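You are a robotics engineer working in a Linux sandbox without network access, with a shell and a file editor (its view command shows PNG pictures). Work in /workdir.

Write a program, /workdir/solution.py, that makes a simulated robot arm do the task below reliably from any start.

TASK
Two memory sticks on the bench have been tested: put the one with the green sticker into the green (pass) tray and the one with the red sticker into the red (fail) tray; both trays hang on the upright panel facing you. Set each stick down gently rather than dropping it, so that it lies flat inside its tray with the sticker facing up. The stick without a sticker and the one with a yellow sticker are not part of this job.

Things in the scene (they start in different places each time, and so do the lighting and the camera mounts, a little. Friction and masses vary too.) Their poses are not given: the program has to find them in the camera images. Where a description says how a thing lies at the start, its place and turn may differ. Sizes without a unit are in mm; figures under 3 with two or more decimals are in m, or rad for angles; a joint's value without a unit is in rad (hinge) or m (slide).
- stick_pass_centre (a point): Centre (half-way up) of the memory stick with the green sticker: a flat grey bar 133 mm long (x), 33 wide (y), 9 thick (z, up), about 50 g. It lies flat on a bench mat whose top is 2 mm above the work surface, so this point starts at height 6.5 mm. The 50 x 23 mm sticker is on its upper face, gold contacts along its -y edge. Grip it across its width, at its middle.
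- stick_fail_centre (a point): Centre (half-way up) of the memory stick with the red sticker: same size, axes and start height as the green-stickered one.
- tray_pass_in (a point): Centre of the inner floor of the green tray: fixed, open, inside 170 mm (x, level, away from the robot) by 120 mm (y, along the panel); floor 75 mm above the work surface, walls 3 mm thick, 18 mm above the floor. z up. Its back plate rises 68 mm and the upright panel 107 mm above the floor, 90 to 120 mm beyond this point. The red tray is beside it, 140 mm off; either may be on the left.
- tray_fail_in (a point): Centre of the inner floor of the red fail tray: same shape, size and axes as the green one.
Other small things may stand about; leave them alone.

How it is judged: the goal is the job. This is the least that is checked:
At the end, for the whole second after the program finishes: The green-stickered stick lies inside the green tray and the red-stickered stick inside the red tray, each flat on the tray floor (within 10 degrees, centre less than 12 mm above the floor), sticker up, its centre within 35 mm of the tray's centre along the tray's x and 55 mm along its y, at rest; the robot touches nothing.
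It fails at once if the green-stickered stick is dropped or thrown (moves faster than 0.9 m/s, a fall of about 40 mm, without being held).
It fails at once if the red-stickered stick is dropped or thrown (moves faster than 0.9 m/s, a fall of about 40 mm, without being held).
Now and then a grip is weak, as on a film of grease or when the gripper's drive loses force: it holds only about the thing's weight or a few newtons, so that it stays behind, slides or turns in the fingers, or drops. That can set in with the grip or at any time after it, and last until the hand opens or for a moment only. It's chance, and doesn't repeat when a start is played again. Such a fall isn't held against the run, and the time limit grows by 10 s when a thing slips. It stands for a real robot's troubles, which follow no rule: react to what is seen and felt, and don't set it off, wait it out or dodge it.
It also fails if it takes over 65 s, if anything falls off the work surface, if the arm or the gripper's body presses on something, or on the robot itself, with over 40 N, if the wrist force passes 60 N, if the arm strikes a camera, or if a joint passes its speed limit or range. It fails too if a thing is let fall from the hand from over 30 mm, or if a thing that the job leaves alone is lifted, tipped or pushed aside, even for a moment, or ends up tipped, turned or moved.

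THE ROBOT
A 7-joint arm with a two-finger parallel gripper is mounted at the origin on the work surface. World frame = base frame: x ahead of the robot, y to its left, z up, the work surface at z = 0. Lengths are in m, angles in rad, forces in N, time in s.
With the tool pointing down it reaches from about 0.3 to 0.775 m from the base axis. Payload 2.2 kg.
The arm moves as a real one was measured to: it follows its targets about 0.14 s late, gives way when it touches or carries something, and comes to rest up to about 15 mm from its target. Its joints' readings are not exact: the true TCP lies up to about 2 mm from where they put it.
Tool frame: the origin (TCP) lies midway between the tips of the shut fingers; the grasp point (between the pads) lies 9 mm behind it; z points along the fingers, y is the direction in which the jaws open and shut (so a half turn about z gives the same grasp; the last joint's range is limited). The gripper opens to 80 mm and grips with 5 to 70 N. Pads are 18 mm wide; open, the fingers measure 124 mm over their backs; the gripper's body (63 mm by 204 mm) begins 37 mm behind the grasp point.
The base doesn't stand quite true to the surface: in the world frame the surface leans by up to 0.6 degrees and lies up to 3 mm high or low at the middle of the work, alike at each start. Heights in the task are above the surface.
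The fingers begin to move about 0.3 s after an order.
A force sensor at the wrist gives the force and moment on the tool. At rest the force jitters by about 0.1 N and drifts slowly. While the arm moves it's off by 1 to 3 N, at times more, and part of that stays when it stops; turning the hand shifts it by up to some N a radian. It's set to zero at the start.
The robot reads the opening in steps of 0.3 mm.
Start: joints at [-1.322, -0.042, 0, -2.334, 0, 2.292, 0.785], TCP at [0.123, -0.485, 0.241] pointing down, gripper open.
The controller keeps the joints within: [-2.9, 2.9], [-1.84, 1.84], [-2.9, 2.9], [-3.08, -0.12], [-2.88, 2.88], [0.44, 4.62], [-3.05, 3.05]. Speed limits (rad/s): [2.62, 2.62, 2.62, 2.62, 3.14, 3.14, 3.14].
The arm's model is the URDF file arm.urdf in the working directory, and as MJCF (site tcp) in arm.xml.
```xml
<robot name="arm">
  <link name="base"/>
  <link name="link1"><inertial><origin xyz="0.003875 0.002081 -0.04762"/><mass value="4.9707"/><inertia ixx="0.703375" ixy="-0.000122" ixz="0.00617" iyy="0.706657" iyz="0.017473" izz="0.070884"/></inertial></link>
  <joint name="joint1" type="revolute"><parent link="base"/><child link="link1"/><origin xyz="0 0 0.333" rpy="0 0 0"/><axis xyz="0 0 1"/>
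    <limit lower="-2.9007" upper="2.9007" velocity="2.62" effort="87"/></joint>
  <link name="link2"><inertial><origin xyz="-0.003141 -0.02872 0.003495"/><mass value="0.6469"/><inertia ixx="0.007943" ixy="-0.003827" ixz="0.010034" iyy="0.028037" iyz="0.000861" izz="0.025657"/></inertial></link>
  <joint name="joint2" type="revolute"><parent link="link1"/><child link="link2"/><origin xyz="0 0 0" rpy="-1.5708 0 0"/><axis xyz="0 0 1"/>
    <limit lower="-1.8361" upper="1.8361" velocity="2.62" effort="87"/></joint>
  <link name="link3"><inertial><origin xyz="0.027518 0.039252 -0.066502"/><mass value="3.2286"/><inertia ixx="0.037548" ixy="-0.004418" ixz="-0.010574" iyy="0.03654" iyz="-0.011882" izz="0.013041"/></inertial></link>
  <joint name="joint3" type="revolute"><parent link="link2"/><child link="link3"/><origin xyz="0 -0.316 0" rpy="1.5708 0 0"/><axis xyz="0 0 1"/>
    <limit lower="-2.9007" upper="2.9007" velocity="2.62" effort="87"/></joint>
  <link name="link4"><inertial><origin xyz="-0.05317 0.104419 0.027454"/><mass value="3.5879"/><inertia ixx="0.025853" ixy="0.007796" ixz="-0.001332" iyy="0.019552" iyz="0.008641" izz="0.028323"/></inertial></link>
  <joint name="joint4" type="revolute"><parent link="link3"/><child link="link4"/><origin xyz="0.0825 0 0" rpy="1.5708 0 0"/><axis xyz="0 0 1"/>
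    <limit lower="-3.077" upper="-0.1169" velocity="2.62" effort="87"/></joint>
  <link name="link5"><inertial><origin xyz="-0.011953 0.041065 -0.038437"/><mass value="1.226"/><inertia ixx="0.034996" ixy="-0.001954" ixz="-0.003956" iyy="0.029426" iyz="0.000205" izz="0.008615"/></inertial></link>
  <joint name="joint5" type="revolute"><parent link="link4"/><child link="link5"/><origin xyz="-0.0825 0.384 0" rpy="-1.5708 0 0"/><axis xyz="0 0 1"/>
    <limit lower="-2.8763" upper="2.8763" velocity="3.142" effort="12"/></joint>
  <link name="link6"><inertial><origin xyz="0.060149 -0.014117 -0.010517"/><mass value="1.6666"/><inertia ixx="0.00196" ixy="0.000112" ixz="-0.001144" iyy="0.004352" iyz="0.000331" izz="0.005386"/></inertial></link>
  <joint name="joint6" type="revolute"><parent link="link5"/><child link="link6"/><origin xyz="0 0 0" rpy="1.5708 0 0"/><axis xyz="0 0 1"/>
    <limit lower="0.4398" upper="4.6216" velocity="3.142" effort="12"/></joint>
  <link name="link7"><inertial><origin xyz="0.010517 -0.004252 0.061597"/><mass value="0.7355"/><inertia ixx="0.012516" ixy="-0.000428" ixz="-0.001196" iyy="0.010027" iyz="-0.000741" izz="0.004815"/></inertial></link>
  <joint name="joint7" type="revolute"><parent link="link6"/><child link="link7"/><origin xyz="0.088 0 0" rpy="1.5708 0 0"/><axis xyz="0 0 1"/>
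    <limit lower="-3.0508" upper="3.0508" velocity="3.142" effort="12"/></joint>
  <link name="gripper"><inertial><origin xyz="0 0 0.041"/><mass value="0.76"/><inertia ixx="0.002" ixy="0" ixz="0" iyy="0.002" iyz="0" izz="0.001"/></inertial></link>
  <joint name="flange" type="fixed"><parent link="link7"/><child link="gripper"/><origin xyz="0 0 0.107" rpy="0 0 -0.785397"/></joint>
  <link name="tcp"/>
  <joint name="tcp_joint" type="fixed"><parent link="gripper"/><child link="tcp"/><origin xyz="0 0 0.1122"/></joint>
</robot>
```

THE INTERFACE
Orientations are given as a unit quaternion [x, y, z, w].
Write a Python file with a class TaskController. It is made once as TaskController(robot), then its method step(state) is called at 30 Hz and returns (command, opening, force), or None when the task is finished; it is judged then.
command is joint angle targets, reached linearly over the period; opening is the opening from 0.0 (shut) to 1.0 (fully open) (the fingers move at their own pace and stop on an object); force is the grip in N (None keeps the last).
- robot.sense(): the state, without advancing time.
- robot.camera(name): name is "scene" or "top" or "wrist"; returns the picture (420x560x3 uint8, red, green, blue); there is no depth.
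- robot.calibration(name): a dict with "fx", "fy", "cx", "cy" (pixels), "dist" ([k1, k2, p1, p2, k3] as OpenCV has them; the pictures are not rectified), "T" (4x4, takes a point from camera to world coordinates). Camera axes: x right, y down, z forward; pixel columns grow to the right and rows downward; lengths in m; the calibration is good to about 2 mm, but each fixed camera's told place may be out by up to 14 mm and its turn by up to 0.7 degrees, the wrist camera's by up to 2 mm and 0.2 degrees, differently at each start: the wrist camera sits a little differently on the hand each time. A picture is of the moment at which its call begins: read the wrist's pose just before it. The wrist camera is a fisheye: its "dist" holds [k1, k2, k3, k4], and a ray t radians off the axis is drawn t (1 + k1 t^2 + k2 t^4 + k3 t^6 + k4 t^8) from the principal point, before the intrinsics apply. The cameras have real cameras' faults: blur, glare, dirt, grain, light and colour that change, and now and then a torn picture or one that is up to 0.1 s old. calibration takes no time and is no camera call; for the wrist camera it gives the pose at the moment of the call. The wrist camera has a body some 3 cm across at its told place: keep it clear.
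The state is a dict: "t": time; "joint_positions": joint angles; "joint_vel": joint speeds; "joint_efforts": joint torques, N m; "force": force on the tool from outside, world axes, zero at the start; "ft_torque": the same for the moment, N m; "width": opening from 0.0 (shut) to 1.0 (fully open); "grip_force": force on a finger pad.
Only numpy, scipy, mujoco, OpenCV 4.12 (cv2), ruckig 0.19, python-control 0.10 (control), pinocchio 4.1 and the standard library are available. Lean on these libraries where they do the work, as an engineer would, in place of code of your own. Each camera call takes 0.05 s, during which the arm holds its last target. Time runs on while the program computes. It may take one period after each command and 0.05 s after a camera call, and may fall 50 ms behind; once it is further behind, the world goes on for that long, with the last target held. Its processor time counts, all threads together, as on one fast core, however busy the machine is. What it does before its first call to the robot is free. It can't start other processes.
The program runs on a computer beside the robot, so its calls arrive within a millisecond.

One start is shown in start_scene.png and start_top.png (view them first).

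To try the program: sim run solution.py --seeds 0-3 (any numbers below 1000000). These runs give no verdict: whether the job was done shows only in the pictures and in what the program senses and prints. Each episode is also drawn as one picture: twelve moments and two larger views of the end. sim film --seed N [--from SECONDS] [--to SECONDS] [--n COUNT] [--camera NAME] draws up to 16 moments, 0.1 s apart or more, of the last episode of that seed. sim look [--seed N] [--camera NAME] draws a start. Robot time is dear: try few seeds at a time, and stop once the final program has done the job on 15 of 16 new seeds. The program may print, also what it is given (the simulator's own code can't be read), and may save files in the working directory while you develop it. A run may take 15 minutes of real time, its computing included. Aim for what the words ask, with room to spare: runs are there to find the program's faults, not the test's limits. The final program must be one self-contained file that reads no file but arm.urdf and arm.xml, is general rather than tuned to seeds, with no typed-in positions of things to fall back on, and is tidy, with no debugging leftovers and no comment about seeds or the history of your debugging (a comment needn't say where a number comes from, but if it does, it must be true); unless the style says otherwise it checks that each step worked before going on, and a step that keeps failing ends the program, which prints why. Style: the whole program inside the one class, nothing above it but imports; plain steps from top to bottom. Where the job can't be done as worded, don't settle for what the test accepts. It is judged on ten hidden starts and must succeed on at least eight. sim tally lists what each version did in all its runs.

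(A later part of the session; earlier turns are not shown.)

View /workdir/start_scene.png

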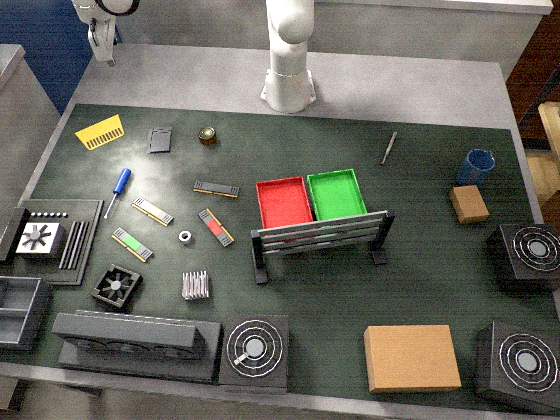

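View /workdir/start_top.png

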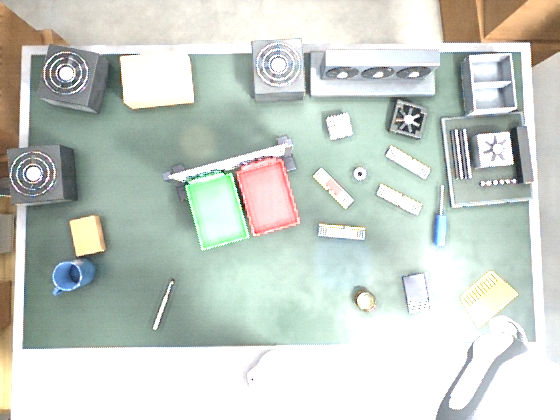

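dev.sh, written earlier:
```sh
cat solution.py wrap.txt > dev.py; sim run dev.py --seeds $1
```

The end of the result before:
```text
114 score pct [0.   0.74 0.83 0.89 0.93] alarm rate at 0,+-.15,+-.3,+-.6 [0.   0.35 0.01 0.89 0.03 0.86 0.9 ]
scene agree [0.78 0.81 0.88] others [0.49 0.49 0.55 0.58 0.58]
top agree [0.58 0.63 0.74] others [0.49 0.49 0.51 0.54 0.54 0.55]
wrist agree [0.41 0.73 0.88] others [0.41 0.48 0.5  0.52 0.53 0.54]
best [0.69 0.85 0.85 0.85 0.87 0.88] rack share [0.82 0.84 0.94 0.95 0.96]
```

```bash
cd /workdir && awk 'length>120' solution.py; cat dev.sh; cat solution.py
```

```text
cat solution.py wrap.txt > dev.py; sim run dev.py --seeds $1
import contextlib

import cv2
import mujoco
import numpy as np
from scipy import linalg, ndimage, optimize
from scipy.spatial.transform import Rotation
from scipy.special import expit


class TaskController:
    """Puts the green- and the red-stickered memory stick into the tray of their colour.

    A pose is (x, y, z, yaw, pitch) of a frame whose z points up when the pitch is zero.
    The hand's frame is at the TCP with x towards the wrist camera and y along the jaws' travel,
    a stick's is in the middle of its upper face, and the rack's (both trays and the panel) is
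    on the work surface midway between the trays with x towards the panel.
    The steps are generators: each yield is one command to the robot.
    """

    class Failed(Exception):
        """The job can't go on."""

    class Retry(Exception):
        """This try at a stick didn't work."""

    DT = 1 / 30
    TRIES = 4
    FAIR, GOOD = 0.66, 0.84  # likeness of a picture to a stick

    # Things
    THICKNESS = 0.009
    CONTACTS_DEPTH = 0.0025  # below the upper face
    MAT = 0.002
    FLOOR = 0.075
    RIM = 0.093
    TRAY_Y = 0.070

    # The rack as boxes standing on the bench: x from, x to, y from, y to, top
    SOLID_TRAYS = [(-0.088, 0.088, -0.133, 0.133, RIM)]
    HOLLOW_TRAYS = [(-0.088, 0.088, -0.133, 0.133, FLOOR - 0.015),  # low, as the fingers go down to it
                    (-0.088, -0.085, -0.133, 0.133, RIM),
                    (-0.088, 0.088, -0.133, -0.130, RIM),
                    (-0.088, 0.088, -0.010, 0.010, RIM),
                    (-0.088, 0.088, 0.130, 0.133, RIM)]
    PANEL = [(0.085, 0.090, -0.133, 0.133, 0.143), (0.090, 0.120, -0.170, 0.170, 0.185)]
    FEET = [(0.030, 0.180, -0.172, 0.172, 0.015)]

    # Hand
    FULL_OPENING = 0.080
    OPENING = 0.047
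    GRIP = 40.0
    CAMERA_AHEAD = 0.077
    CAMERA_ABOVE = 0.093
    FINGERTIP_ROW = 262  # the wrist camera sees the fingers below this row
    BODY_ROW = 325       # and the gripper's body below this one

    # Heights of the TCP
    SURVEY = 0.30
    TRAVEL = 0.215
    CARRY = 0.122

    # The arm as springs and dampers at the joints and the flange, fitted to its logged torques
    STIFFNESS = np.diag([37, 30, 54, 25, 34, 24, 9]), np.diag([395] * 3 + [17] * 3)
    DAMPING = np.diag([5, 6.2, 5.6, 5.8, 2.9, 2.2, 0.95]), np.diag([35] * 3 + [2.3] * 3)
    FRICTION = np.array([0.73, 1.47, 0.78, 0.85, 1.07, 0.49, 0.39])
    SAG = np.array([0, -1.3, 0, 0.37, 0, 0.04, 0.09])

    # Limits
    SPEED_LIMITS = np.array([2.62] * 4 + [3.14] * 3)
    NEAREST, FARTHEST = 0.315, 0.76  # the TCP's distance from the base's axis
    WORK_RADIUS = 0.77

    def __init__(self, robot):
        cv2.setNumThreads(1)
        self.robot = robot
        self.model = mujoco.MjModel.from_xml_path("arm.xml")
        self.data = mujoco.MjData(self.model)
        body = self.grid((-0.032, 0.032), (-0.102, 0.102), (0.046, 0.112))
        wrist = self.grid((-0.048, 0.048), (-0.048, 0.048), (0.112, 0.200), step=0.015)
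        camera = self.grid((0.060, 0.094), (-0.030, 0.004), (0.076, 0.110))
        self.body_points = np.vstack([body, wrist, camera])
        self.forearm_points = self.grid((-0.150, -0.030), (-0.060, 0.135), (0.163, 0.200), step=0.015)
        self.finger_points = self.grid((-0.010, 0.010), (-1, 1), (0, 0.046), step=(0.01, 0.2, 0.012))
        self.stick_points = self.grid((-0.067, 0.067), (-0.017, 0.017), (-self.THICKNESS, 0))
        self.face_points = self.grid((-0.0645, 0.0645), (-0.0225, 0.0165), (0, 0), step=0.0015)
        self.face_points[self.face_points[:, 1] < -0.0095, 2] = -self.CONTACTS_DEPTH
        self.opening = self.OPENING
        self.holding = False
        self.work_radius = self.WORK_RADIUS
        self.trim = self.SAG.copy()
        self.steps = self.job()

    def step(self, state):
        self.state = state
        try:
            return next(self.steps, None)
        except (self.Failed, self.Retry) as reason:
            print(f"Stopped at {state['t']:.1f} s: {reason}")
            return None

    # ------------------------------------------------------------------ the job

    def job(self):
        self.stand_still()
        views = [self.view("scene"), self.view("top")]
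        yield from self.move([np.array([0.42, -0.10, self.SURVEY, 0.0, 0.0])])
        views.insert(0, (yield from self.wrist_view()))
        yield from self.locate_rack(views)
        yield from self.sort_stick("green", views)
        tries = yield from self.sort_stick("red", views)
        if tries > 1:  # the red stick may have fallen on the green one
            yield from self.sort_stick("green", [])
        print(f"Done at {self.state['t']:.1f} s.")

    def locate_rack(self, views):
        """Find the trays in any view, then measure them with the wrist camera from above."""
        matches = []
        for view in views:
            matches.append(self.search_rack(view))
            if matches[-1][0] > 0.7:
                break
        matches.sort(key=lambda match: -match[0])
        rack, share = matches[0][1], 0.0
        for x, y in ((-0.03, 0.0), (-0.12, 0.10), (0.02, -0.10)):
            above = self.transform(rack, [x - self.CAMERA_AHEAD, y, self.TRAVEL + 0.04])
            yield from self.move([np.r_[above, rack[3], 0.0]])
            view = yield from self.wrist_view()
            views.insert(1, view)
            for _, guess, tray_y in matches:
                fit = self.fit_rack(view, guess, tray_y)
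                if fit[1] > share:
                    (self.rack, share), self.tray_y = fit, tray_y
                if share > 0.85:
                    return
        if share < 0.65:
            raise self.Failed("the trays' edges can't be made out")

    def sort_stick(self, colour, views):
        """Get one stick into its tray; return how many tries that took."""
        self.work_radius = self.WORK_RADIUS
        for tries in range(1, self.TRIES + 1):
            try:
                if tries > 1:
                    views = []
                    yield from self.recover()
                stick = yield from self.find_stick(colour, views)
                stick = yield from self.measure_stick(colour, stick, untouched=bool(views))
                if not self.lies_in_tray(stick, colour):
                    if self.plan_grasp(colour, stick) is None:
                        stick = yield from self.slide_clear(colour, stick)
                    hold = yield from self.pick(colour, stick)
                    hold = yield from self.carry(colour, hold)
                    yield from self.place(colour, hold)
                print(f"The {colour} stick lies in its tray at {self.state['t']:.1f} s.")
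                return tries
            except self.Retry as reason:
                print(f"The {colour} stick, at {self.state['t']:.1f} s: {reason}.")
        with contextlib.suppress(self.Retry):
            yield from self.recover()
        raise self.Failed(f"{self.TRIES} tries at the {colour} stick didn't work")

    def find_stick(self, colour, views):
        """Search the given views, then new ones from here and from around the bench."""
        stick = self.search_views(views, colour)
        for bearing in (None, 0.0, -0.6, 0.6):
            if stick is not None:
                break
            if bearing is not None:
                place = [0.42 * np.cos(bearing), 0.42 * np.sin(bearing), self.SURVEY]
                yield from self.travel(np.r_[place, bearing + np.pi, 0.0])
            yield from self.settle()
            stick = self.search_views(map(self.view, ("wrist", "scene", "top")), colour)
        if stick is None:
            raise self.Failed(f"the {colour} sticker is nowhere to be seen: hidden or facing down")
        return stick

    def measure_stick(self, colour, stick, untouched):
        """Measure the stick and its neighbours from close by, or from other sides if glare hides it."""
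        self.things = np.empty((0, 3))
        looks = []
        for ahead, aside in ((0, 0), (-0.17, 0), (-0.08, 0.2), (-0.08, -0.2)):
            grasp = None if self.lies_in_tray(stick, colour) else self.plan_grasp(colour, stick)
            if grasp is not None and not looks:
                yield from self.travel(self.raised(grasp, 0.11))
            else:
                yaw = np.arctan2(stick[1], stick[0]) + np.pi if grasp is None else grasp[3]
                place = self.transform(np.r_[stick[:2], self.TRAVEL, yaw, 0], [ahead, aside, 0])
                yield from self.travel(np.r_[place, yaw, 0])
            view = yield from self.wrist_view()
            seen, score = self.fit_lying_stick(view, stick, colour, untouched)
            if score < self.FAIR:  # the guess may have been too far out
                found = self.search_views([view], colour)
                if found is not None and np.linalg.norm((found - stick)[:2]) < 0.04:
                    seen, score = self.fit_lying_stick(view, found, colour, untouched)
                stick = stick if found is None else found
            looks.append((score, seen, view))
            if score > self.GOOD or sum(look[0] > self.FAIR for look in looks) == 2:
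                break
        score, seen, view = max(looks, key=lambda look: look[0])
        if score < self.FAIR:
            raise self.Retry("it can't be made out from close by")
        self.things = self.spot_things(view, seen)
        return seen

    def slide_clear(self, colour, stick):
        """Draw the stick under the shut fingertips to where the hand has room, and measure it again."""
        if stick[2] > self.MAT + 3 * self.THICKNESS or abs(stick[4]) > np.radians(10):
            raise self.Retry("it lies against the trays where the fingers can't get round it")
        press = self.plan_press(stick)
        slide = None if press is None else self.plan_slide(colour, stick, press)
        if slide is None:
            self.work_radius = np.inf  # the next try may reach farther out
            raise self.Retry("there is no room to slide it clear")
        self.opening = 0.0
        yield from self.travel(self.raised(press, 0.11))
        yield from self.move([self.raised(press, 0.012)], speed=0.25)
        yield from self.settle()
        if not (yield from self.lower_to_contact(press[2] - 0.008)):
            raise self.Retry("it wasn't felt under the fingertips")
        start = self.raised(self.pose, -0.001)
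        yield from self.move([start, start + slide], speed=0.08)
        yield from self.move([self.raised(self.pose, 0.11)], speed=0.3)
        self.opening = self.OPENING
        stick = yield from self.find_stick(colour, [])
        return (yield from self.measure_stick(colour, stick, untouched=False))

    def pick(self, colour, stick):
        """Grip the stick with the fingertips down on what it lies on, lift it, return the hold.

        The hold is the stick's pose in the hand's frame.
        """
        grasp = self.plan_grasp(colour, stick)
        if grasp is None:
            raise self.Retry("the hand still has no room to grip it")
        if np.abs(grasp - self.pose)[3:].max() > 0.3 or np.abs(grasp - self.pose)[:2].max() > 0.03:
            yield from self.travel(self.raised(grasp, 0.11))
        yield from self.move([self.raised(grasp, 0.06), self.raised(grasp, 0.014)], speed=0.25)
        yield from self.settle()
        touched = yield from self.lower_to_contact(grasp[2] - (0.003 if stick[4] else 0.008))
        if self.pose[2] > grasp[2] + 0.005:
            raise self.Retry("the fingers came down on something")
        hold = self.relative(grasp, stick)
        if not touched:
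            hold[2] += grasp[2] - self.pose[2]

        yield from self.set_fingers(0.0)
        if not self.is_between_fingers() or self.state["grip_force"] < self.GRIP / 2:
            raise self.Retry("the grip didn't take")
        self.holding = True
        self.lift_route = self.plan_lift(hold)
        yield from self.move(self.lift_route[1:], speed=0.3)
        hold = yield from self.check_hold(colour, hold)
        if self.state["grip_force"] < self.GRIP / 4:
            raise self.Retry("the grip has lost its force")
        return hold

    def carry(self, colour, hold):
        """Bring the stick, level and in line, to the front of its tray."""
        yield from self.move(self.plan_carry(colour, hold))
        return (yield from self.check_hold(colour, hold))

    def place(self, colour, hold):
        """Set the stick down on the tray's floor, let go, and see that it lies there."""
        target = self.plan_place(colour, hold)
        above = self.raised(target, self.CARRY - self.FLOOR)
        yield from self.move([above], speed=0.3)
        yield from self.move([self.raised(target, 0.010)], speed=0.2)
        yield from self.settle()
        touched = yield from self.lower_to_contact(target[2] - 0.012)
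        if self.pose[2] > target[2] + 0.003:  # one end touched first: press it level
            touched = yield from self.lower_to_contact(target[2] - 0.012, force=6.0)
        if not touched or self.pose[2] > target[2] + 0.009:
            raise self.Retry("the tray's floor wasn't felt where it should be")
        expected = self.compose(self.pose, hold)
        yield from self.release()

        for up in (0.08, 0.16):
            yield from self.move([self.raised(target, up)], speed=0.3)
            view = yield from self.wrist_view()
            stick, score = self.fit_lying_stick(view, expected, colour, untouched=False)
            if score > self.FAIR and self.lies_in_tray(stick, colour):
                return
        if score > self.FAIR or not self.is_washed_out(view, expected):
            raise self.Retry("it isn't seen lying flat in its tray")
        print(f"Glare hides the {colour} stick; it was felt to rest on the tray's floor.")

    def check_hold(self, colour, hold):
        """Look at the stick in the hand, and return the hold, corrected if it has slid a little.

        If glare leaves the picture unclear, the fingers' width is trusted.
        """
        view = yield from self.wrist_view()
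        view["T"] = np.linalg.inv(view["hand"]) @ view["T"]
        seen, score = self.fit_stick(view, hold, colour, free=(0, 1, 3))
        if score < self.GOOD:
            for turn in (-0.7, -0.3, 0.3, 0.7):
                turned, turned_score = self.fit_stick(view, hold + [0, 0, 0, 0, turn], colour, free=(0, 1, 3, 4))
                if turned_score > max(self.GOOD, score + 0.08) and abs(turned[4] - hold[4]) > 0.2:
                    raise self.Retry("it has turned in the fingers")
            return hold
        slid = seen[0] - hold[0]
        if abs(slid) > 0.015:
            raise self.Retry("it has slid in the fingers")
        return hold + [slid * (abs(slid) > 0.005), 0, 0, 0, 0]

    def recover(self):
        """Return a stick still held to the free place it came from, open, and rise for a new look."""
        if self.holding:
            start, *way_up, top = self.lift_route
< truncated lines 312-621 >
...ew, points)
        rows, columns = view["image"].shape[:2]
        last_row = hand_row if view["name"] == "wrist" else rows - 2
        return (u > 1) & (u < columns - 2) & (v > 1) & (v < last_row)

    def sample(self, view, points, image=None):
        """Colours at a list of points."""
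        image = view["image"] if image is None else image
        u, v = self.project(view, points)
        return np.stack([ndimage.map_coordinates(image[..., channel], [v, u], order=1, mode="nearest")
                         for channel in range(3)], axis=-1)

    def plan_picture(self, view, height, cell):
        """The view redrawn on a level plane across the arm's reach, and the plane's points."""
        x, y = np.meshgrid(np.arange(0.2, 0.85, cell), np.arange(-0.6, 0.6, cell), indexing="ij")
        points = np.dstack([x, y, np.full_like(x, height)])
        u, v = np.float32(self.project(view, points))
        return cv2.remap(view["image"], u, v, cv2.INTER_LINEAR, borderMode=cv2.BORDER_REPLICATE), points

    @staticmethod
    def tint(rgb, colour):
        """How far the colour's channel stands out; low for yellow, gold and orange."""
        r, g, b = np.moveaxis(rgb, -1, 0)
        return g - np.maximum(r, b) if colour == "green" else r - np.maximum(g, b) - np.maximum(g - b, 0)

    def spot_things(self, view, stick):
        """Points on the bench where the picture shows something other than mat, rack or this stick."""
        picture, points = self.plan_picture(view, stick[2], 0.003)
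        light = np.log(picture.mean(axis=2) + 15)
        detail = cv2.GaussianBlur(light, None, 0.7) - cv2.GaussianBlur(light, None, 3)
        things = points[(abs(detail) > 0.12) & self.visible(view, points, self.FINGERTIP_ROW)]
        return things[~self.within(things, stick, 0.082, 0.029) & ~self.within(things, self.rack, 0.095, 0.140)]

    def search_rack(self, view):
        """Best match for a green and a red tray side by side: score, pose, each tray's y."""
        cell = 0.009
        picture, points = self.plan_picture(view, self.RIM, cell)
        shares = {}
        for colour in ("green", "red"):
            tint = self.tint(picture, colour)
            shares[colour] = np.clip(tint / (0.5 * max(np.percentile(tint, 99), 20)), 0, 1)
        x, y = np.meshgrid(*[np.arange(-22, 23) * cell] * 2, indexing="ij")
        best = (-np.inf,)
        for yaw in np.radians(np.arange(-56, 57, 8)):
            along, across = x * np.cos(yaw) + y * np.sin(yaw), y * np.cos(yaw) - x * np.sin(yaw)
            for side in (self.TRAY_Y, -self.TRAY_Y):
                tray_y = {"green": side, "red": -side}
                matches = []
                for colour, centre in tray_y.items():
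                    inside = (abs(along) < 0.088) & (abs(across - centre) < 0.063)
                    around = (abs(along + 0.015) < 0.103) & (abs(across - centre) < 0.093) & ~inside
                    kernel = inside / inside.sum() - around / around.sum()
                    matches.append(cv2.filter2D(shares[colour], -1, np.float32(kernel)))
                match = np.minimum(*matches)
                at = np.unravel_index(match.argmax(), match.shape)
                if match[at] > best[0]:
                    best = match[at], np.r_[points[at][:2], 0, yaw, 0], tray_y
        return best

    def fit_rack(self, view, rack, tray_y):
        """Fit the trays' front and outer edges: the pose and the share of edge confirmed."""
        eye = self.relative(rack, np.r_[view["T"][:3, 3], 0, 0])[:3]
        edges = []
        for colour, centre in tray_y.items():
            side = np.sign(centre)
            for start, end, outward in (([-0.088, centre - 0.055], [-0.088, centre + 0.055], [-1, 0]),
                                        ([-0.080, side * 0.133], [0.070, side * 0.133], [0, side])):
                outer_face_seen = (eye[:2] - start) @ outward > 0
                height = self.FLOOR - 0.003 if outer_face_seen else self.RIM
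                edges.append((colour, np.linspace(start + [height], end + [height], 30), np.r_[outward, 0]))

        def contrasts(change, reach):
            pose = rack + np.r_[change[:2], 0, change[2] * 8, 0]
            rows = []
            for colour, line, outward in edges:
                points = np.vstack([line - reach * outward, line + reach * outward])
                inner, outer = np.split(self.tint(self.sample(view, self.transform(pose, points)), colour), 2)
                rows.append(inner - outer)
            return np.array(rows), pose

        change = np.zeros(3)
        for reaches in ((0.004, 0.010, 0.018, 0.028), (0.002, 0.005), (0.001, 0.002)):
            change = optimize.minimize(
                lambda c: -sum(contrasts(c, reach)[0].sum() for reach in reaches), change,
                method="Nelder-Mead",
                options=dict(initial_simplex=change + reaches[1] * np.eye(4, 3), xatol=3e-4, fatol=np.inf)).x
        steps, pose = contrasts(change, 0.003)
        return pose, np.mean(steps > max(8, 0.25 * np.median(steps)))

    def search_views(self, views, colour):
        """Pose of the stick in the first view that shows it well, else in the best one; or None."""
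        best, best_score = None, self.FAIR
        for view in views:
            stick, score = self.search_stick(view, colour)
            if score > best_score:
                best, best_score = stick, score
            if score > 0.78:
                break
        return best

    def search_stick(self, view, colour):
        """Best match for the stick with this sticker, on the mat or in a tray: pose and likeness."""
        cell = 0.003
        face = self.face_points[::7]
        markings = self.markings(face, 0.0015)
        guesses = []
        for support in (self.MAT, self.FLOOR):
            picture, points = self.plan_picture(view, support + self.THICKNESS, cell)
            tint = cv2.GaussianBlur(np.maximum(self.tint(picture, colour), 0), None, 0.009 / cell)
            xx, yy, xy = (cv2.Sobel(tint, -1, *order) for order in ((2, 0), (0, 2), (1, 1)))
            blob = (xx * yy - xy * xy) * (xx + yy < 0) * self.visible(view, points)
            eye = view["T"][:3, 3]
            at_floor = eye + (points - eye) * (eye[2] - self.FLOOR) / (eye[2] - support)
            in_tray = self.within(at_floor, self.rack, 0.088, 0.133)
            peaks = (blob == ndimage.maximum_filter(blob, 11)) & (blob > 0) & (in_tray == (support == self.FLOOR))
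            for centre in points[peaks][np.argsort(-blob[peaks])[:6]]:
                for yaw in np.radians(np.arange(-180, 180, 10)):
                    pose = np.r_[centre + 0.004 * np.array([np.sin(yaw), -np.cos(yaw), 0]), yaw, 0]
                    colours = self.sample(view, self.transform(pose, face))
                    guesses.append((self.likeness(colours, markings, colour), pose))
        guesses.sort(key=lambda guess: -guess[0])
        fits = [self.fit_stick(view, pose, colour, free=(0, 1, 3)) for _, pose in guesses[:3]]
        return max(fits, key=lambda fit: fit[1], default=(None, 0.0))

    def fit_stick(self, view, pose, colour, free=(0, 1, 2, 3, 4)):
        """Fit the stick's markings, coarse to fine, by varying the free parts of its pose.

        Returns the pose and its likeness.
        """
        pose = pose.copy()
        pixel = np.linalg.norm(pose[:3] - view["T"][:3, 3]) / view["fx"]
        for blur, stride, moving in ((0.004, 7, (0, 1, 3)), (0.0015, 4, free), (0.0, 2, free)):
            face = self.face_points[::stride]
            face = face[self.visible(view, self.transform(pose, face))]
            if len(face) * stride < 0.4 * len(self.face_points):
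                return pose, 0.0
            image = cv2.GaussianBlur(view["image"], None, blur / pixel) if blur else view["image"]
            markings = self.markings(face, np.hypot(0.6 * blur, 0.4 * pixel))[:2 if blur else 3]
            units = np.diag([0.001, 0.001, 0.001, 0.02, 0.02])[list(moving)]

            def misfit(change):
                colours = self.sample(view, self.transform(pose + change @ units, face), image)
                seen = self.features(colours, markings, colour)
                return np.concatenate([one - marking[2] for one, marking in zip(seen, markings)] + [change / 100])

            def slopes(change):
                return optimize.approx_fprime(change, misfit, 0.2)

            pose += optimize.least_squares(misfit, np.zeros(len(moving)), slopes, ftol=1e-3, max_nfev=12).x @ units
        return pose, self.likeness(self.sample(view, self.transform(pose, face)), markings, colour)

    def fit_lying_stick(self, view, stick, colour, untouched):
        """Fit the stick as flat on the mat or a tray's floor, unless it has been moved and clearly isn't."""
        top = self.MAT + self.THICKNESS
        if not untouched:
            stick, score = self.fit_stick(view, stick, colour)
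            if stick[2] > (self.FLOOR + top) / 2:
                top = self.FLOOR + self.THICKNESS
            if abs(stick[2] - top) > 0.009 or abs(stick[4]) > np.radians(6):
                return stick, score * (abs(stick[4]) < np.radians(35))
        return self.fit_stick(view, np.r_[stick[:2], top, stick[3], 0.0], colour, free=(0, 1, 3))

    @staticmethod
    def markings(points, softness):
        """For the sticker, the contacts and the grooves: where to look, trends to ignore, the pattern."""
        x, y = points[:, 0], points[:, 1]

        def band(values, low, high):
            return expit((values - low) / softness) - expit((values - high) / softness)

        sticker = band(x, -0.025, 0.025) * band(y, -0.008, 0.0155)
        contacts = band(y, -0.0165, -0.010) * (1 - band(x, -0.0075, -0.0035))
        grooves = sum(band(abs(x), at - 0.0013, at + 0.0013) for at in (0.044, 0.051, 0.058))
        grooves *= band(y, -0.006, 0.0138)
        ends = [(x < 0), (x > 0), x * (x < 0), x * (x > 0)]
        markings = []
        for where, trends, pattern in ((abs(y) < 0.0145, [np.ones_like(x)], sticker),
                                       (y < 0, [np.ones_like(x)], contacts),
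                                       ((abs(x) > 0.037) & (abs(y - 0.004) < 0.012), ends, grooves)):
            trends = linalg.orth(np.transpose(trends)[where])
            pattern = pattern[where] - trends @ (pattern[where] @ trends)
            markings.append((where, trends, pattern / (np.linalg.norm(pattern) + 1e-9)))
        return markings

    def features(self, colours, markings, colour):
        """Tint, goldenness and darkness, each freed of shading and scaled like its marking's pattern."""
        light = colours.mean(axis=1) + 15
        gold = colours[:, :2].min(axis=1) - colours[:, 2]
        channels = self.tint(colours, colour) / light, gold / light, -np.log(light)
        features = []
        for seen, (where, trends, _) in zip(channels, markings):
            seen = seen[where] - trends @ (seen[where] @ trends)
            features.append(seen / np.sqrt(seen @ seen + len(seen) * 0.01 ** 2 + 1e-9))
        return features

    def likeness(self, colours, markings, colour):
        """Weighted correlation with the sticker, the contacts and the grooves; zero for wrong colours."""
        where, _, pattern = markings[0]
        sticker = colours[where][pattern >= pattern.max() / 2].mean(axis=0)
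        if self.tint(sticker, colour) < 0.06 * sticker.mean():
            return 0.0
        features = self.features(colours, markings, colour)
        tint, gold, grooves = (seen @ marking[2] for seen, marking in zip(features, markings))
        return (0.55 * tint + 0.3 * gold + 0.15 * grooves) * (gold > 0.2)

    def is_washed_out(self, view, stick):
        colours = self.sample(view, self.transform(stick, self.face_points))
        return np.mean(colours.min(axis=1) > 200) > 0.15

    # ------------------------------------------------------------------ geometry

    def hand_matrix(self, joints):
        self.data.qpos[:] = joints
        mujoco.mj_kinematics(self.model, self.data)
        matrix = np.eye(4)
        matrix[:3, :3] = self.data.site_xmat[0].reshape(3, 3) * [1, -1, -1]
        matrix[:3, 3] = self.data.site_xpos[0]
        return matrix

    def hand_pose(self):
        joints = self.state["joint_positions"]
        return self.pose_of(self.hand_matrix(joints), np.pi / 4 + joints[0] - joints[6])

    def inverse_kinematics(self, pose, near):
        """Joint angles near the given ones; pull and drag on joints 3 and 5 tame the singularities."""
        goal, joints, jacobian = self.matrix(pose), np.array(near), np.zeros((6, 7))
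        weights = np.diag([5, 5, 5, 1, 1, 1])
        pull, drag = 0.03 * np.eye(7)[[2, 4]], 0.35 * np.eye(7)[[2, 4]]
        for _ in range(3):
            now = self.hand_matrix(joints)
            mujoco.mj_comPos(self.model, self.data)
            mujoco.mj_jacSite(self.model, self.data, jacobian[:3], jacobian[3:], 0)
            turn = Rotation.from_matrix(goal[:3, :3] @ now[:3, :3].T).as_rotvec()
            error = weights @ np.r_[goal[:3, 3] - now[:3, 3], turn]
            joints += np.linalg.lstsq(np.vstack([weights @ jacobian, pull, drag]),
                                      np.r_[error, -pull @ joints, drag @ (near - joints)], rcond=None)[0]
        return joints

    @staticmethod
    def matrix(pose):
        x, y, z, yaw, pitch = pose
        cy, sy, cp, sp = np.cos(yaw), np.sin(yaw), np.cos(pitch), np.sin(pitch)
        return np.array([[cy * cp, -sy, cy * sp, x], [sy * cp, cy, sy * sp, y], [-sp, 0, cp, z], [0, 0, 0, 1]])

    @staticmethod
    def pose_of(matrix, near_yaw):
        yaw = np.arctan2(-matrix[0, 1], matrix[1, 1])
        yaw += 2 * np.pi * np.round((near_yaw - yaw) / (2 * np.pi))
        return np.r_[matrix[:3, 3], yaw, np.arctan2(-matrix[2, 0], matrix[2, 2])]

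    def compose(self, frame, pose):
        return self.pose_of(self.matrix(frame) @ self.matrix(pose), frame[3] + pose[3])

    def relative(self, frame, pose):
        return self.pose_of(np.linalg.solve(self.matrix(frame), self.matrix(pose)), pose[3] - frame[3])

    def transform(self, frame, points):
        matrix = self.matrix(frame)
        return np.asarray(points) @ matrix[:3, :3].T + matrix[:3, 3]

    def within(self, points, frame, half_length, half_width):
        local = (points - frame[:3]) @ self.matrix(frame)[:3, :3]
        return (abs(local[..., 0]) < half_length) & (abs(local[..., 1]) < half_width)

    @staticmethod
    def raised(pose, height):
        return pose + [0, 0, height, 0, 0]

    @staticmethod
    def grid(*spans, step=0.011):
        """Points on the surface of a box."""
        axes = [np.linspace(low, high, int(np.ceil((high - low) / gap - 1e-9)) + 1)
                for (low, high), gap in zip(spans, np.broadcast_to(step, 3))]
        points = np.stack(np.meshgrid(*axes, indexing="ij"), axis=-1).reshape(-1, 3)
        return points[np.isclose(points[:, :, None], spans).any(axis=(1, 2))]
```

```bash
cd /workdir && sed -n 305,625p solution.py
```

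```bash
cd /workdir && sh dev.sh 5001,5006,5007 2>&1 | tail -80
```

```text
        return hold + [slid * (abs(slid) > 0.005), 0, 0, 0, 0]

    def recover(self):
        """Return a stick still held to the free place it came from, open, and rise for a new look."""
        if self.holding:
            start, *way_up, top = self.lift_route
            yield from self.travel(top)
            yield from self.move(way_up[::-1], speed=0.15)
            yield from self.lower_to_contact(start[2], force=8.0)
        yield from self.release()
        yield from self.move([self.raised(self.pose, max(0.0, self.TRAVEL - self.pose[2]))])

    def release(self):
        self.holding = False
        yield from self.set_fingers(self.OPENING)
        if self.state["width"] * self.FULL_OPENING < self.OPENING - 0.008:
            raise self.Failed("the fingers don't open")

    def is_between_fingers(self):
        return 0.028 < self.state["width"] * self.FULL_OPENING < 0.038

    def lies_in_tray(self, stick, colour):
        """Whether the stick is level, on the floor and all within the walls, as far as can be measured."""
        tray = self.compose(self.rack, np.array([0, self.tray_y[colour], self.FLOOR, 0, 0]))
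        return (self.within(self.transform(stick, self.stick_points), tray, 0.088, 0.063).all()
                and abs(stick[2] - self.FLOOR - self.THICKNESS) < 0.008 and abs(stick[4]) < np.radians(5))

    # ------------------------------------------------------------------ planning

    def plan_grasp(self, colour, stick, farthest=0.025):
        """A grasp near the middle, off other things, that clears the rack here and in the tray; or None."""
        turns = sorted(np.pi * np.arange(-3, 4), key=lambda turn: abs(stick[3] + turn - self.rack[3] - np.pi))
        turns = [turn for turn in turns if self.yaw_is_reachable(stick + [0, 0, 0, turn, 0])]

        def cost(shift):
            beside = self.compose(stick, np.array([shift, 0, 0, 0, 0]))
            return abs(shift) + 0.001 * self.within(self.things, beside, 0.014, 0.042).sum()

        for shift in sorted(np.arange(-farthest, farthest + 0.001, 0.005), key=cost):
            for turn in turns:
                grasp = self.compose(stick, np.array([shift, 0, -self.THICKNESS, turn, 0]))
                if (self.arm_clearance(grasp, self.OPENING) > 0.007
                        and self.place_options(colour, self.relative(grasp, stick))):
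                    return grasp
        return None

    def plan_press(self, stick):
        """The most central and upright pose with the shut fingertips on the stick's upper face, or None."""
        options = [(abs(shift) / 0.01 + abs(lean) / 0.1 + abs(yaw - self.pose[3]) / 1.2, shift, yaw, lean)
                   for shift in 0.01 * np.arange(-5, 6)
                   for yaw in self.rack[3] + np.radians(np.arange(-180, 271, 15))
                   for lean in np.radians([0, -15, 15, -25, 25, -35])]
        for _, shift, yaw, lean in sorted(options):
            press = np.r_[self.transform(stick, [shift, 0, 0.009 * abs(np.sin(lean))]), yaw, lean]
            if self.yaw_is_reachable(press) and self.arm_clearance(press, 0.0) > 0.008:
                return press
        return None

    def plan_slide(self, colour, stick, press):
        """The shortest slide over bare mat to where the stick can be gripped, best at its middle; or None."""
        for farthest, longest in ((0.0, 0.10), (0.02, 0.16)):
            for length in np.arange(0.02, longest + 0.001, 0.01):
                for heading in np.radians(np.arange(0, 360, 15)):
                    way = np.array([np.cos(heading), np.sin(heading), 0, 0, 0])
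                    if (self.slide_is_free(stick, press, length * way)
                            and self.plan_grasp(colour, stick + (length - 0.01) * way, farthest) is not None):
                        return length * way
        return None

    def slide_is_free(self, stick, press, slide):
        steps = np.linspace(slide, 0, 6, endpoint=False)
        swept = [self.within(self.things, stick + step, 0.076, 0.026) for step in steps]
        under_fingers = self.within(self.things, stick + slide, 0.020, 0.045)
        return (np.any(swept + [under_fingers], axis=0).sum() < 4
                and self.NEAREST + 0.02 < np.linalg.norm((stick + slide)[:2]) < self.FARTHEST - 0.03
                and all(self.clearance(stick + step, self.stick_points, self.FEET) > 0.003 for step in steps)
                and all(self.arm_clearance(press + step, 0.0) > 0.006 for step in steps))

    def place_options(self, colour, hold):
        """Hand poses that lay the held stick level in its tray, camera off the panel first."""
        options = []
        for turn in (np.pi, 0.0):
            for x in (0.0, -0.005):
                stick = np.array([x, self.tray_y[colour], self.FLOOR + self.THICKNESS,
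                                  turn + np.pi * np.round(hold[3] / np.pi), 0.0])
                stick = self.compose(self.rack, stick)
                hand = np.array([0, 0, 0, stick[3] - hold[3], -hold[4] * np.cos(hold[3])])
                hand[:3] = stick[:3] - self.transform(hand, hold[:3])
                if self.yaw_is_reachable(hand) and self.arm_clearance(hand, self.OPENING) > 0.007:
                    options.append(hand)
        return options

    def plan_place(self, colour, hold):
        options = self.place_options(colour, hold)
        if not options:
            raise self.Failed(f"the hand can't lay the {colour} stick in its tray")
        return options[0]

    def plan_lift(self, hold):
        """From here straight up, or first out from under the trays' edge."""
        away = self.pose[:2] - self.rack[:2]
        away = np.r_[away / np.linalg.norm(away), 0, 0, 0]
        stick = self.transform(hold, self.stick_points)
        clear = self.raised(self.pose, 0.025)
        for out in np.arange(0, 0.1, 0.01):
            low = clear + out * away
            if self.pose[2] > self.FLOOR / 2 or self.clearance(low, stick) > 0.010:
                break
        return [self.pose, clear, low, self.raised(low, max(0.015, self.CARRY - low[2]))]

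    def plan_carry(self, colour, hold):
        """A low way round to the front of the tray if that is clear, else a high one."""
        end = self.raised(self.plan_place(colour, hold), self.CARRY - self.FLOOR)
        start, stop = self.relative(self.rack, self.pose), self.relative(self.rack, end)
        front = np.r_[stop[0] - min(0.165, np.linalg.norm(end[:2]) - self.NEAREST), stop[1:]]
        corner = np.r_[front[0], np.clip(start[1], -0.19, 0.19), stop[2], (start + stop)[3:] / 2]
        retreat = np.r_[min(start[0], -0.05), start[1:]]
        points = np.vstack([self.hand_points(self.OPENING), self.transform(hold, self.stick_points)])
        for via in ([corner, front], [retreat, corner, front]):
            route = [self.compose(self.rack, pose) for pose in via]
            if self.route_is_clear(route, points):
                return route
        return self.high_route(route[-1])

    def high_route(self, goal):
        height = max(self.TRAVEL, self.pose[2], goal[2])
        return [np.r_[self.pose[:2], height, self.pose[3:]], np.r_[goal[:2], height, goal[3:]], goal]

    def route_is_clear(self, route, points):
        return all(self.clearance(pose, points) > 0.015 for pose in self.trajectory(route, 0.45)[::3])

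    def clearance(self, pose, points, boxes=None):
        """Least distance between the rack and points carried along with the pose.

        The trays count as hollow only while the pose is over them.
        """
        local = self.relative(self.rack, pose)
        if boxes is None:
            over_trays = abs(local[0]) < 0.088 and abs(local[1]) < 0.133
            boxes = self.PANEL + (self.HOLLOW_TRAYS if over_trays else self.SOLID_TRAYS) + self.FEET
        x, y, z = self.transform(local, points).T[:, None, :]
        x0, x1, y0, y1, top = np.transpose(boxes)[:, :, None]
        gaps = np.maximum(x0 - x, x - x1), np.maximum(y0 - y, y - y1), z - top
        return np.sqrt(sum(np.maximum(gap, 0) ** 2 for gap in gaps).min())

    def arm_clearance(self, pose, opening):
        """Least distance of the hand and the forearm's end from the rack and the work area's rim.

        Tall things may stand beyond that rim, so the gripper's body is kept inside it when low.
        """
        x, y, _ = self.transform(pose, [0, 0, 0.219])
        forearm = self.transform([0, 0, 0, np.arctan2(y, x) - pose[3], 0], self.forearm_points)
        body = self.transform(pose, self.body_points)
        reach = np.linalg.norm(body[body[:, 2] < 0.11, :2], axis=1).max(initial=0)
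        return min(self.work_radius - reach, self.clearance(pose, np.vstack([self.hand_points(opening), forearm])))

    def hand_points(self, opening):
        fingers = self.finger_points.copy()
        fingers[:, 1] *= opening / 2 + 0.013 + 0.2 * fingers[:, 2]
        return np.vstack([self.body_points, fingers])

    @staticmethod
    def yaw_is_reachable(pose):
        return abs(np.pi / 4 + np.arctan2(pose[1], pose[0]) - pose[3]) < 2.9

    # ------------------------------------------------------------------ motion

    def stand_still(self):
        """Start the path anew from where the arm is."""
        self.pose = self.hand_pose()
        self.path = [self.inverse_kinematics(self.pose, self.state["joint_positions"])] * 4

    def servo(self, pose, firm=True):
        """One command along the path: the target is led by what inertia, damping and friction take.

        Unless firm, errors are not fought, so that the hand rests lightly on what it touches.
        """
        stride, self.pose = pose - self.pose, pose.copy()
        self.path = self.path[1:] + [self.inverse_kinematics(pose, self.path[-1])]
        due, before, target, after = self.path
        if np.any(np.abs(after - target) > 0.9 * self.SPEED_LIMITS * self.DT):
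            raise self.Failed("a place is out of the arm's reach")
        speed = (after - before) / (2 * self.DT)
        acceleration = (after - 2 * target + before) / self.DT ** 2
        error = firm * ((due + before) / 2 - self.state["joint_positions"])

        jacobian, inertia = np.zeros((6, 7)), np.zeros(7)
        mujoco.mj_forward(self.model, self.data)
        mujoco.mj_jacBody(self.model, self.data, jacobian[:3], jacobian[3:], self.model.body("gripper").id)
        mujoco.mj_mulM(self.model, self.data, inertia, acceleration)
        stiffness, damping = (joint + jacobian.T @ flange @ jacobian
                              for joint, flange in (self.STIFFNESS, self.DAMPING))
        self.lag = np.linalg.norm(jacobian[:3] @ error)
        self.trim = np.clip(self.trim + 3 * self.DT * stiffness @ np.clip(error, -0.004, 0.004),
                            self.SAG - self.FRICTION, self.SAG + self.FRICTION)
        friction = 0.8 * self.FRICTION * np.tanh((speed + 6 * error) / 0.02)
        torque = inertia + damping @ speed + friction + self.trim
        command = target + error + np.linalg.solve(stiffness, torque)
        low, high = self.model.jnt_range.T
        yield np.clip(command, low + 0.03, high - 0.03), self.opening / self.FULL_OPENING, self.GRIP

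        if self.holding and not self.is_between_fingers():
            self.holding = False
            yield from self.brake(stride)
            raise self.Retry("it slipped out of the fingers")

    def trajectory(self, route, speed, slowdown=1.0):
        """Poses, one a period, along smooth legs that overlap to round off the corners."""
        legs = np.diff([self.pose] + list(route), axis=0)
        legs = legs[np.abs(legs).max(axis=1) > 1e-4]
        if not len(legs):
            return [self.pose]
        length = np.linalg.norm(legs[:, :3], axis=1)
        angle = np.abs(legs[:, 3:]).max(axis=1)
        spans = np.max([1.5 * length / speed, np.sqrt(4 * length), angle / 1.1, np.sqrt(0.8 * angle)], axis=0)
        spans *= slowdown
        starts = np.r_[0, np.cumsum(spans[:-1] - 0.5 * np.minimum(spans[:-1], spans[1:]))]
        times = np.arange(self.DT, starts[-1] + spans[-1] + self.DT, self.DT)
        phase = np.clip((times[:, None] - starts) / spans, 0, 1)
        poses = self.pose + phase ** 3 * (10 - 15 * phase + 6 * phase ** 2) @ legs
        radius = np.linalg.norm(poses[:, :2], axis=1, keepdims=True)
        poses[:, :2] *= np.clip(radius, self.NEAREST, self.FARTHEST) / radius
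        middle_yaw = np.pi / 4 + np.arctan2(poses[:, 1], poses[:, 0])
        poses[:, 3] = np.clip(poses[:, 3], middle_yaw - 2.96, middle_yaw + 2.96)
        return poses

    def move(self, route, speed=0.45):
        """Follow the route within the joints' speeds; back away if the hand is pushed or the arm held up."""
        joints = [self.path[-1]]
        for pose in self.trajectory(route, speed)[::2]:
            joints.append(self.inverse_kinematics(pose, joints[-1]))
        haste = np.abs(np.diff(joints, axis=0) / (2 * self.DT) / self.SPEED_LIMITS).max()
        poses, forces = self.trajectory(route, speed, slowdown=max(1.0, haste / 0.7)), []
        for index, pose in enumerate(poses):
            forces.append(self.state["force"])
            yield from self.servo(pose)
            if np.linalg.norm(self.state["force"] - np.median(forces[-20:], axis=0)) > 18 or self.lag > 0.016:
                self.stand_still()
                for back in self.trajectory([poses[max(0, index - 12)]], speed=0.15):
                    yield from self.servo(back)
                raise self.Retry("the arm ran into something")

    def brake(self, stride):
        for share in np.linspace(0.85, 0, 7):
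            yield from self.servo(self.pose + share * stride)

    def travel(self, goal):
        """Move to the goal over the top of the rack."""
        near = np.abs(goal - self.pose).max() < 0.15 and self.route_is_clear([goal], self.hand_points(self.OPENING))
        yield from self.move([goal] if near else self.high_route(goal))

    def settle(self):
        """Wait, for a second at most, until the hand is still and in line with its target."""
        for count in range(30):
            yield from self.servo(self.pose)
            error = np.linalg.norm((self.hand_pose() - self.pose)[:2])
            if count >= 4 and error < 0.002 and np.abs(self.state["joint_vel"]).max() < 0.03:
                return

    def lower_to_contact(self, lowest, force=2.5):
        """Go down slowly until something pushes back; tell whether it did."""
        readings = [self.state["force"][2]]
        pushes = waited = 0
        while pushes < 2 and waited < 10:
            waited += self.pose[2] <= lowest
            pose = self.raised(self.pose, max(-0.018 * self.DT, lowest - self.pose[2]))
            yield from self.servo(pose, firm=pushes == 0)
            readings.append(self.state["force"][2])
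            pushed = readings[-1] - np.median(readings) > force or self.pose[2] < self.hand_pose()[2] - 0.009
            pushes = pushes + 1 if pushed else 0
        self.stand_still()
        return pushes >= 2

    def set_fingers(self, opening):
        """Open or shut, and wait until the fingers have stopped."""
        self.opening = opening
        widths = []
        while len(widths) < 14 or (len(widths) < 60 and np.ptp(widths[-4:]) > 0.005):
            yield from self.servo(self.pose, firm=False)
            widths.append(self.state["width"])

    # ------------------------------------------------------------------ pictures

    def view(self, name):
        """A calibrated picture: the median of three, against grain and torn frames."""
        hand = self.hand_matrix(self.robot.sense()["joint_positions"])
        view = dict(self.robot.calibration(name), name=name, hand=hand)
        a, b, c = (self.robot.camera(name) for _ in range(3))
        view["image"] = np.maximum(np.minimum(a, b), np.minimum(np.maximum(a, b), c)).astype(np.float32)
        return view

    def wrist_view(self):
        yield from self.settle()
        return self.view("wrist")

    @staticmethod
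    def project(view, points):
        """Pixel columns and rows of points."""
        local = (points - view["T"][:3, 3]) @ view["T"][:3, :3]
        x, y, z = local[..., 0], local[..., 1], local[..., 2]
        if view["name"] == "wrist":
            radius = np.hypot(x, y) + 1e-9
            angle = np.arctan2(radius, z)
            scale = angle * np.polyval(np.r_[view["dist"][::-1], 1], angle ** 2) / radius
            u, v = x * scale, y * scale
        else:
            k1, k2, p1, p2, k3 = view["dist"]
            x, y = x / z, y / z
            r2 = x * x + y * y
            scale = np.polyval([k3, k2, k1, 1], r2)
            u = x * scale + 2 * p1 * x * y + p2 * (r2 + 2 * x * x)
            v = y * scale + 2 * p2 * x * y + p1 * (r2 + 2 * y * y)
        return u * view["fx"] + view["cx"], v * view["fy"] + view["cy"]

    def visible(self, view, points, hand_row=BODY_ROW):
        u, v = self.project(view, points)
        rows, columns = view["image"].shape[:2]
        last_row = hand_row if view["name"] == "wrist" else rows - 2
        return (u > 1) & (u < columns - 2) & (v > 1) & (v < last_row)

    def sample(self, view, points, image=None):
```

```text
  peaks (forces smoothed over 0.04 s; joint_speed as a share of its limit): {'wrist_N': 3.56, 'joint_speed': 0.7}
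  printed:
    3.4 rack [0.488  0.075  0.     0.4189 0.    ] (array([0.515 , 0.0743, 0.    , 0.3223, 0.    ]), np.float64(0.9666666666666667)) {'green': 0.07, 'red': -0.07}
    3.4 search green wrist (array([0.6028, 0.3273, 0.011 , 1.9213, 0.    ]), np.float64(0.4951147398642469))
    3.4 search green wrist (array([0.5821, 0.1332, 0.084 , 1.9769, 0.    ]), np.float64(0.3330872418689551))
    3.4 search green scene (array([0.4278, 0.0708, 0.084 , 0.3296, 0.    ]), np.float64(0.5515319971750312))
    3.4 search green top (array([ 0.458 , -0.0917,  0.011 , -0.841 ,  0.    ]), np.float64(0.6863816049008211))
    7.4 fit green [ 0.458  -0.0917  0.011  -0.841   0.    ] -> [ 0.464  -0.0894  0.011  -0.8496  0.    ] 0.00
    7.4 search green wrist (array([0.578 , 0.1098, 0.084 , 0.2971, 0.    ]), np.float64(0.5448967746571116))
    8.8 fit green [ 0.458  -0.0917  0.011  -0.841   0.    ] -> [ 0.4708 -0.0958  0.011  -0.8301  0.    ] 0.00
    8.8 search green wrist (array([0.5225, 0.2032, 0.084 , 0.3373, 0.    ]), np.float64(0.5241216396100535))
    10.2 fit green [ 0.458  -0.0917  0.011  -0.841   0.    ] -> [ 0.4659 -0.0911  0.011  -0.8166  0.    ] 0.76
    11.9 fit green [ 0.458  -0.0917  0.011  -0.841   0.    ] -> [ 0.4777 -0.0853  0.011  -0.632   0.    ] 0.00
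    11.9 search green wrist (array([0.6089, 0.238 , 0.011 , 1.9543, 0.    ]), np.float64(0.4488002584215195))
    press [ 0.4727 -0.0984  0.0148  1.6313 -0.4363] stick [ 0.4659 -0.0911  0.011  -0.8166  0.    ]
    slide [-0.0259 -0.0966  0.      0.      0.    ]
    17.0 contact True low 0.0068 at [ 0.4725 -0.0982  0.0107  1.6325 -0.4367] err [0. 0. 0. 0. 0.]
    19.8 search green wrist (array([ 0.4431, -0.1809,  0.011 , -1.0764,  0.    ]), np.float64(0.864347646505857))
    21.5 fit green [ 0.4431 -0.1809  0.011  -1.0764  0.    ] -> [ 0.441  -0.1802  0.0141 -1.1151  0.2346] 0.00
    21.5 search green wrist (array([0.5788, 0.1175, 0.084 , 0.3476, 0.    ]), np.float64(0.610439669013271))
    23.0 fit green [ 0.4431 -0.1809  0.011  -1.0764  0.    ] -> [ 0.4606 -0.1739  0.0069 -1.4706 -0.0209] 0.00
    23.0 fit green [ 0.4606 -0.1739  0.011  -1.4706  0.    ] -> [ 0.4605 -0.1733  0.011  -1.4809  0.    ] 0.00
    23.0 search green wrist (array([ 0.8413, -0.4794,  0.011 , -0.2155,  0.    ]), np.float64(0.4489085221974973))
    24.5 fit green [ 0.4431 -0.1809  0.011  -1.0764  0.    ] -> [ 0.4424 -0.1833  0.0055 -1.0498  0.1203] 0.00
    24.5 search green wrist (array([0.4721, 0.1507, 0.011 , 1.0397, 0.    ]), np.float64(0.5304516900982128))
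    26.3 fit green [ 0.4431 -0.1809  0.011  -1.0764  0.    ] -> [ 0.4432 -0.1807  0.013  -1.0817  0.0157] 0.00
    26.3 fit green [ 0.4432 -0.1807  0.011  -1.0817  0.    ] -> [ 0.4419 -0.1814  0.011  -1.0721  0.    ] 0.00
    26.3 search green wrist (array([ 0.4391, -0.232 ,  0.011 ,  2.0824,  0.    ]), np.float64(0.5195559352805512))
    The green stick, at 26.3 s: it can't be made out from close by.
    27.1 fingers 47.1 0.0 F [-4.517   1.2886  0.3939]
    27.4 search green wrist (array([ 0.6749, -0.4289,  0.011 ,  2.3538,  0.    ]), np.float64(0.4743533507837581))
    27.4 search green scene (array([ 0.4293, -0.178 ,  0.011 , -1.0306,  0.    ]), np.float64(0.713076041681182))
    27.4 search green top (array([ 0.448 , -0.1895,  0.011 , -1.2373,  0.    ]), np.float64(0.5383071411049692))
    29.7 fit green [ 0.4293 -0.178   0.011  -1.0306  0.    ] -> [ 0.4434 -0.1837  0.0231 -1.0636  0.3574] 0.00
    29.7 search green wrist (array([0.5797, 0.1167, 0.084 , 0.3515, 0.    ]), np.float64(0.5962057078032262))
    31.2 fit green [ 0.4293 -0.178   0.011  -1.0306  0.    ] -> [ 0.4589 -0.1736  0.0022 -1.4487 -0.0503] 0.00
    31.2 fit green [ 0.4589 -0.1736  0.011  -1.4487  0.    ] -> [ 0.4594 -0.1741  0.011  -1.4548  0.    ] 0.00
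    31.2 search green wrist (array([ 0.714 ,  0.0602,  0.011 , -2.7347,  0.    ]), 0.0)
    32.7 fit green [ 0.4293 -0.178   0.011  -1.0306  0.    ] -> [ 0.4423 -0.1836  0.0059 -1.0622  0.1092] 0.00
    32.7 search green wrist (array([0.4749, 0.1506, 0.011 , 0.9807, 0.    ]), np.float64(0.5455780821722633))
    34.6 fit green [ 0.4293 -0.178   0.011  -1.0306  0.    ] -> [ 0.4429 -0.1811  0.0124 -1.0889  0.0125] 0.00
    34.6 fit green [ 0.4429 -0.1811  0.011  -1.0889  0.    ] -> [ 0.442  -0.1817  0.011  -1.081   0.    ] 0.00
    34.6 search green wrist (array([ 0.6409, -0.3209,  0.011 , -1.6099,  0.    ]), np.float64(0.4202247276492163))
    The green stick, at 34.6 s: it can't be made out from close by.
    35.4 fingers 47.1 0.0 F [-4.4428  1.0813  0.033 ]
    35.5 search green wrist (array([ 0.4389, -0.2325,  0.011 ,  2.0735,  0.    ]), np.float64(0.535554486570079))
    35.5 search green scene (array([ 0.4255, -0.1703,  0.011 , -1.0042,  0.    ]), np.float64(0.5513712725979639))
    35.5 search green top (array([ 0.4478, -0.1795,  0.011 ,  2.0588,  0.    ]), np.float64(0.6684663380602729))
    37.7 fit green [ 0.4478 -0.1795  0.011   2.0588  0.    ] -> [ 0.4409 -0.1867 -0.0168  2.1218  0.2453] 0.00
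    37.7 search green wrist (array([0.5794, 0.117 , 0.084 , 0.3417, 0.    ]), np.float64(0.6044218283696765))
    39.5 fit green [ 0.4478 -0.1795  0.011   2.0588  0.    ] -> [ 0.4395 -0.1761  0.0048  2.0675 -0.0693] 0.00
    39.5 fit green [ 0.4395 -0.1761  0.011   2.0675  0.    ] -> [ 0.4405 -0.1772  0.011   2.0741  0.    ] 0.00
    39.5 search green wrist (array([ 0.8414, -0.479 ,  0.011 , -0.2109,  0.    ]), np.float64(0.45243193400368464))
    40.9 fit green [ 0.4478 -0.1795  0.011   2.0588  0.    ] -> [ 0.4554 -0.1732 -0.0046  2.0586 -0.0066] 0.00
    40.9 search green wrist (array([0.4699, 0.1483, 0.011 , 1.0143, 0.    ]), np.float64(0.5429003929903092))
    42.7 fit green [ 0.4478 -0.1795  0.011   2.0588  0.    ] -> [ 0.4427 -0.181   0.0125  2.074   0.016 ] 0.00
    42.7 fit green [ 0.4427 -0.181   0.011   2.074   0.    ] -> [ 0.4436 -0.1807  0.011   2.0752  0.    ] 0.00
    42.7 search green wrist (array([ 0.6766, -0.4309,  0.011 ,  2.3006,  0.    ]), np.float64(0.4933394260619481))
    The green stick, at 42.7 s: it can't be made out from close by.
    43.6 fingers 47.1 0.0 F [-4.1884  1.3558  0.0781]
    43.8 search green wrist (array([ 0.6774, -0.4307,  0.011 ,  2.3134,  0.    ]), np.float64(0.5029563352678829))
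    43.8 search green scene (array([ 0.4292, -0.1778,  0.011 , -1.04  ,  0.    ]), np.float64(0.7368183117407857))
    43.8 search green top (array([ 0.4486, -0.19  ,  0.011 , -1.2441,  0.    ]), np.float64(0.5143433991556093))
    46.1 fit green [ 0.4292 -0.1778  0.011  -1.04    0.    ] -> [ 0.4435 -0.1842  0.0229 -1.0689  0.3424] 0.00
    46.1 search green wrist (array([0.5804, 0.1166, 0.084 , 0.3488, 0.    ]), np.float64(0.585775348770086))
    47.6 fit green [ 0.4292 -0.1778  0.011  -1.04    0.    ] -> [ 0.4595 -0.1735 -0.0024 -1.4626  0.0351] 0.00
    47.6 search green wrist (array([ 0.7426, -0.4412,  0.011 , -0.2412,  0.    ]), np.float64(0.4032254773944954))
    49.0 fit green [ 0.4292 -0.1778  0.011  -1.04    0.    ] -> [ 0.4425 -0.1833  0.0055 -1.0638  0.1013] 0.00
    49.0 fit green [ 0.4425 -0.1833  0.011  -1.0638  0.    ] -> [ 0.4397 -0.1848  0.011  -1.1131  0.    ] 0.00
    49.0 search green wrist (array([0.4751, 0.1498, 0.011 , 0.9763, 0.    ]), np.float64(0.5437447129292587))
    50.9 fit green [ 0.4292 -0.1778  0.011  -1.04    0.    ] -> [ 0.4434 -0.1808  0.0134 -1.1115  0.0443] 0.00
    50.9 fit green [ 0.4434 -0.1808  0.011  -1.1115  0.    ] -> [ 0.4418 -0.1815  0.011  -1.0813  0.    ] 0.00
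    50.9 search green wrist (array([ 0.4389, -0.2325,  0.011 ,  2.0779,  0.    ]), np.float64(0.5322628152770079))
    The green stick, at 50.9 s: it can't be made out from close by.
    51.8 fingers 47.1 0.0 F [-4.4196  1.1171  0.072 ]
    Stopped at 51.8 s: 4 tries at the green stick didn't work
seed 5001 drawn, picture: /workdir/pics/film_48_5001.png
seed 5006 drawn, picture: /workdir/pics/film_48_5006.png
seed 5007 drawn, picture: /workdir/pics/film_48_5007.png
3 run
```

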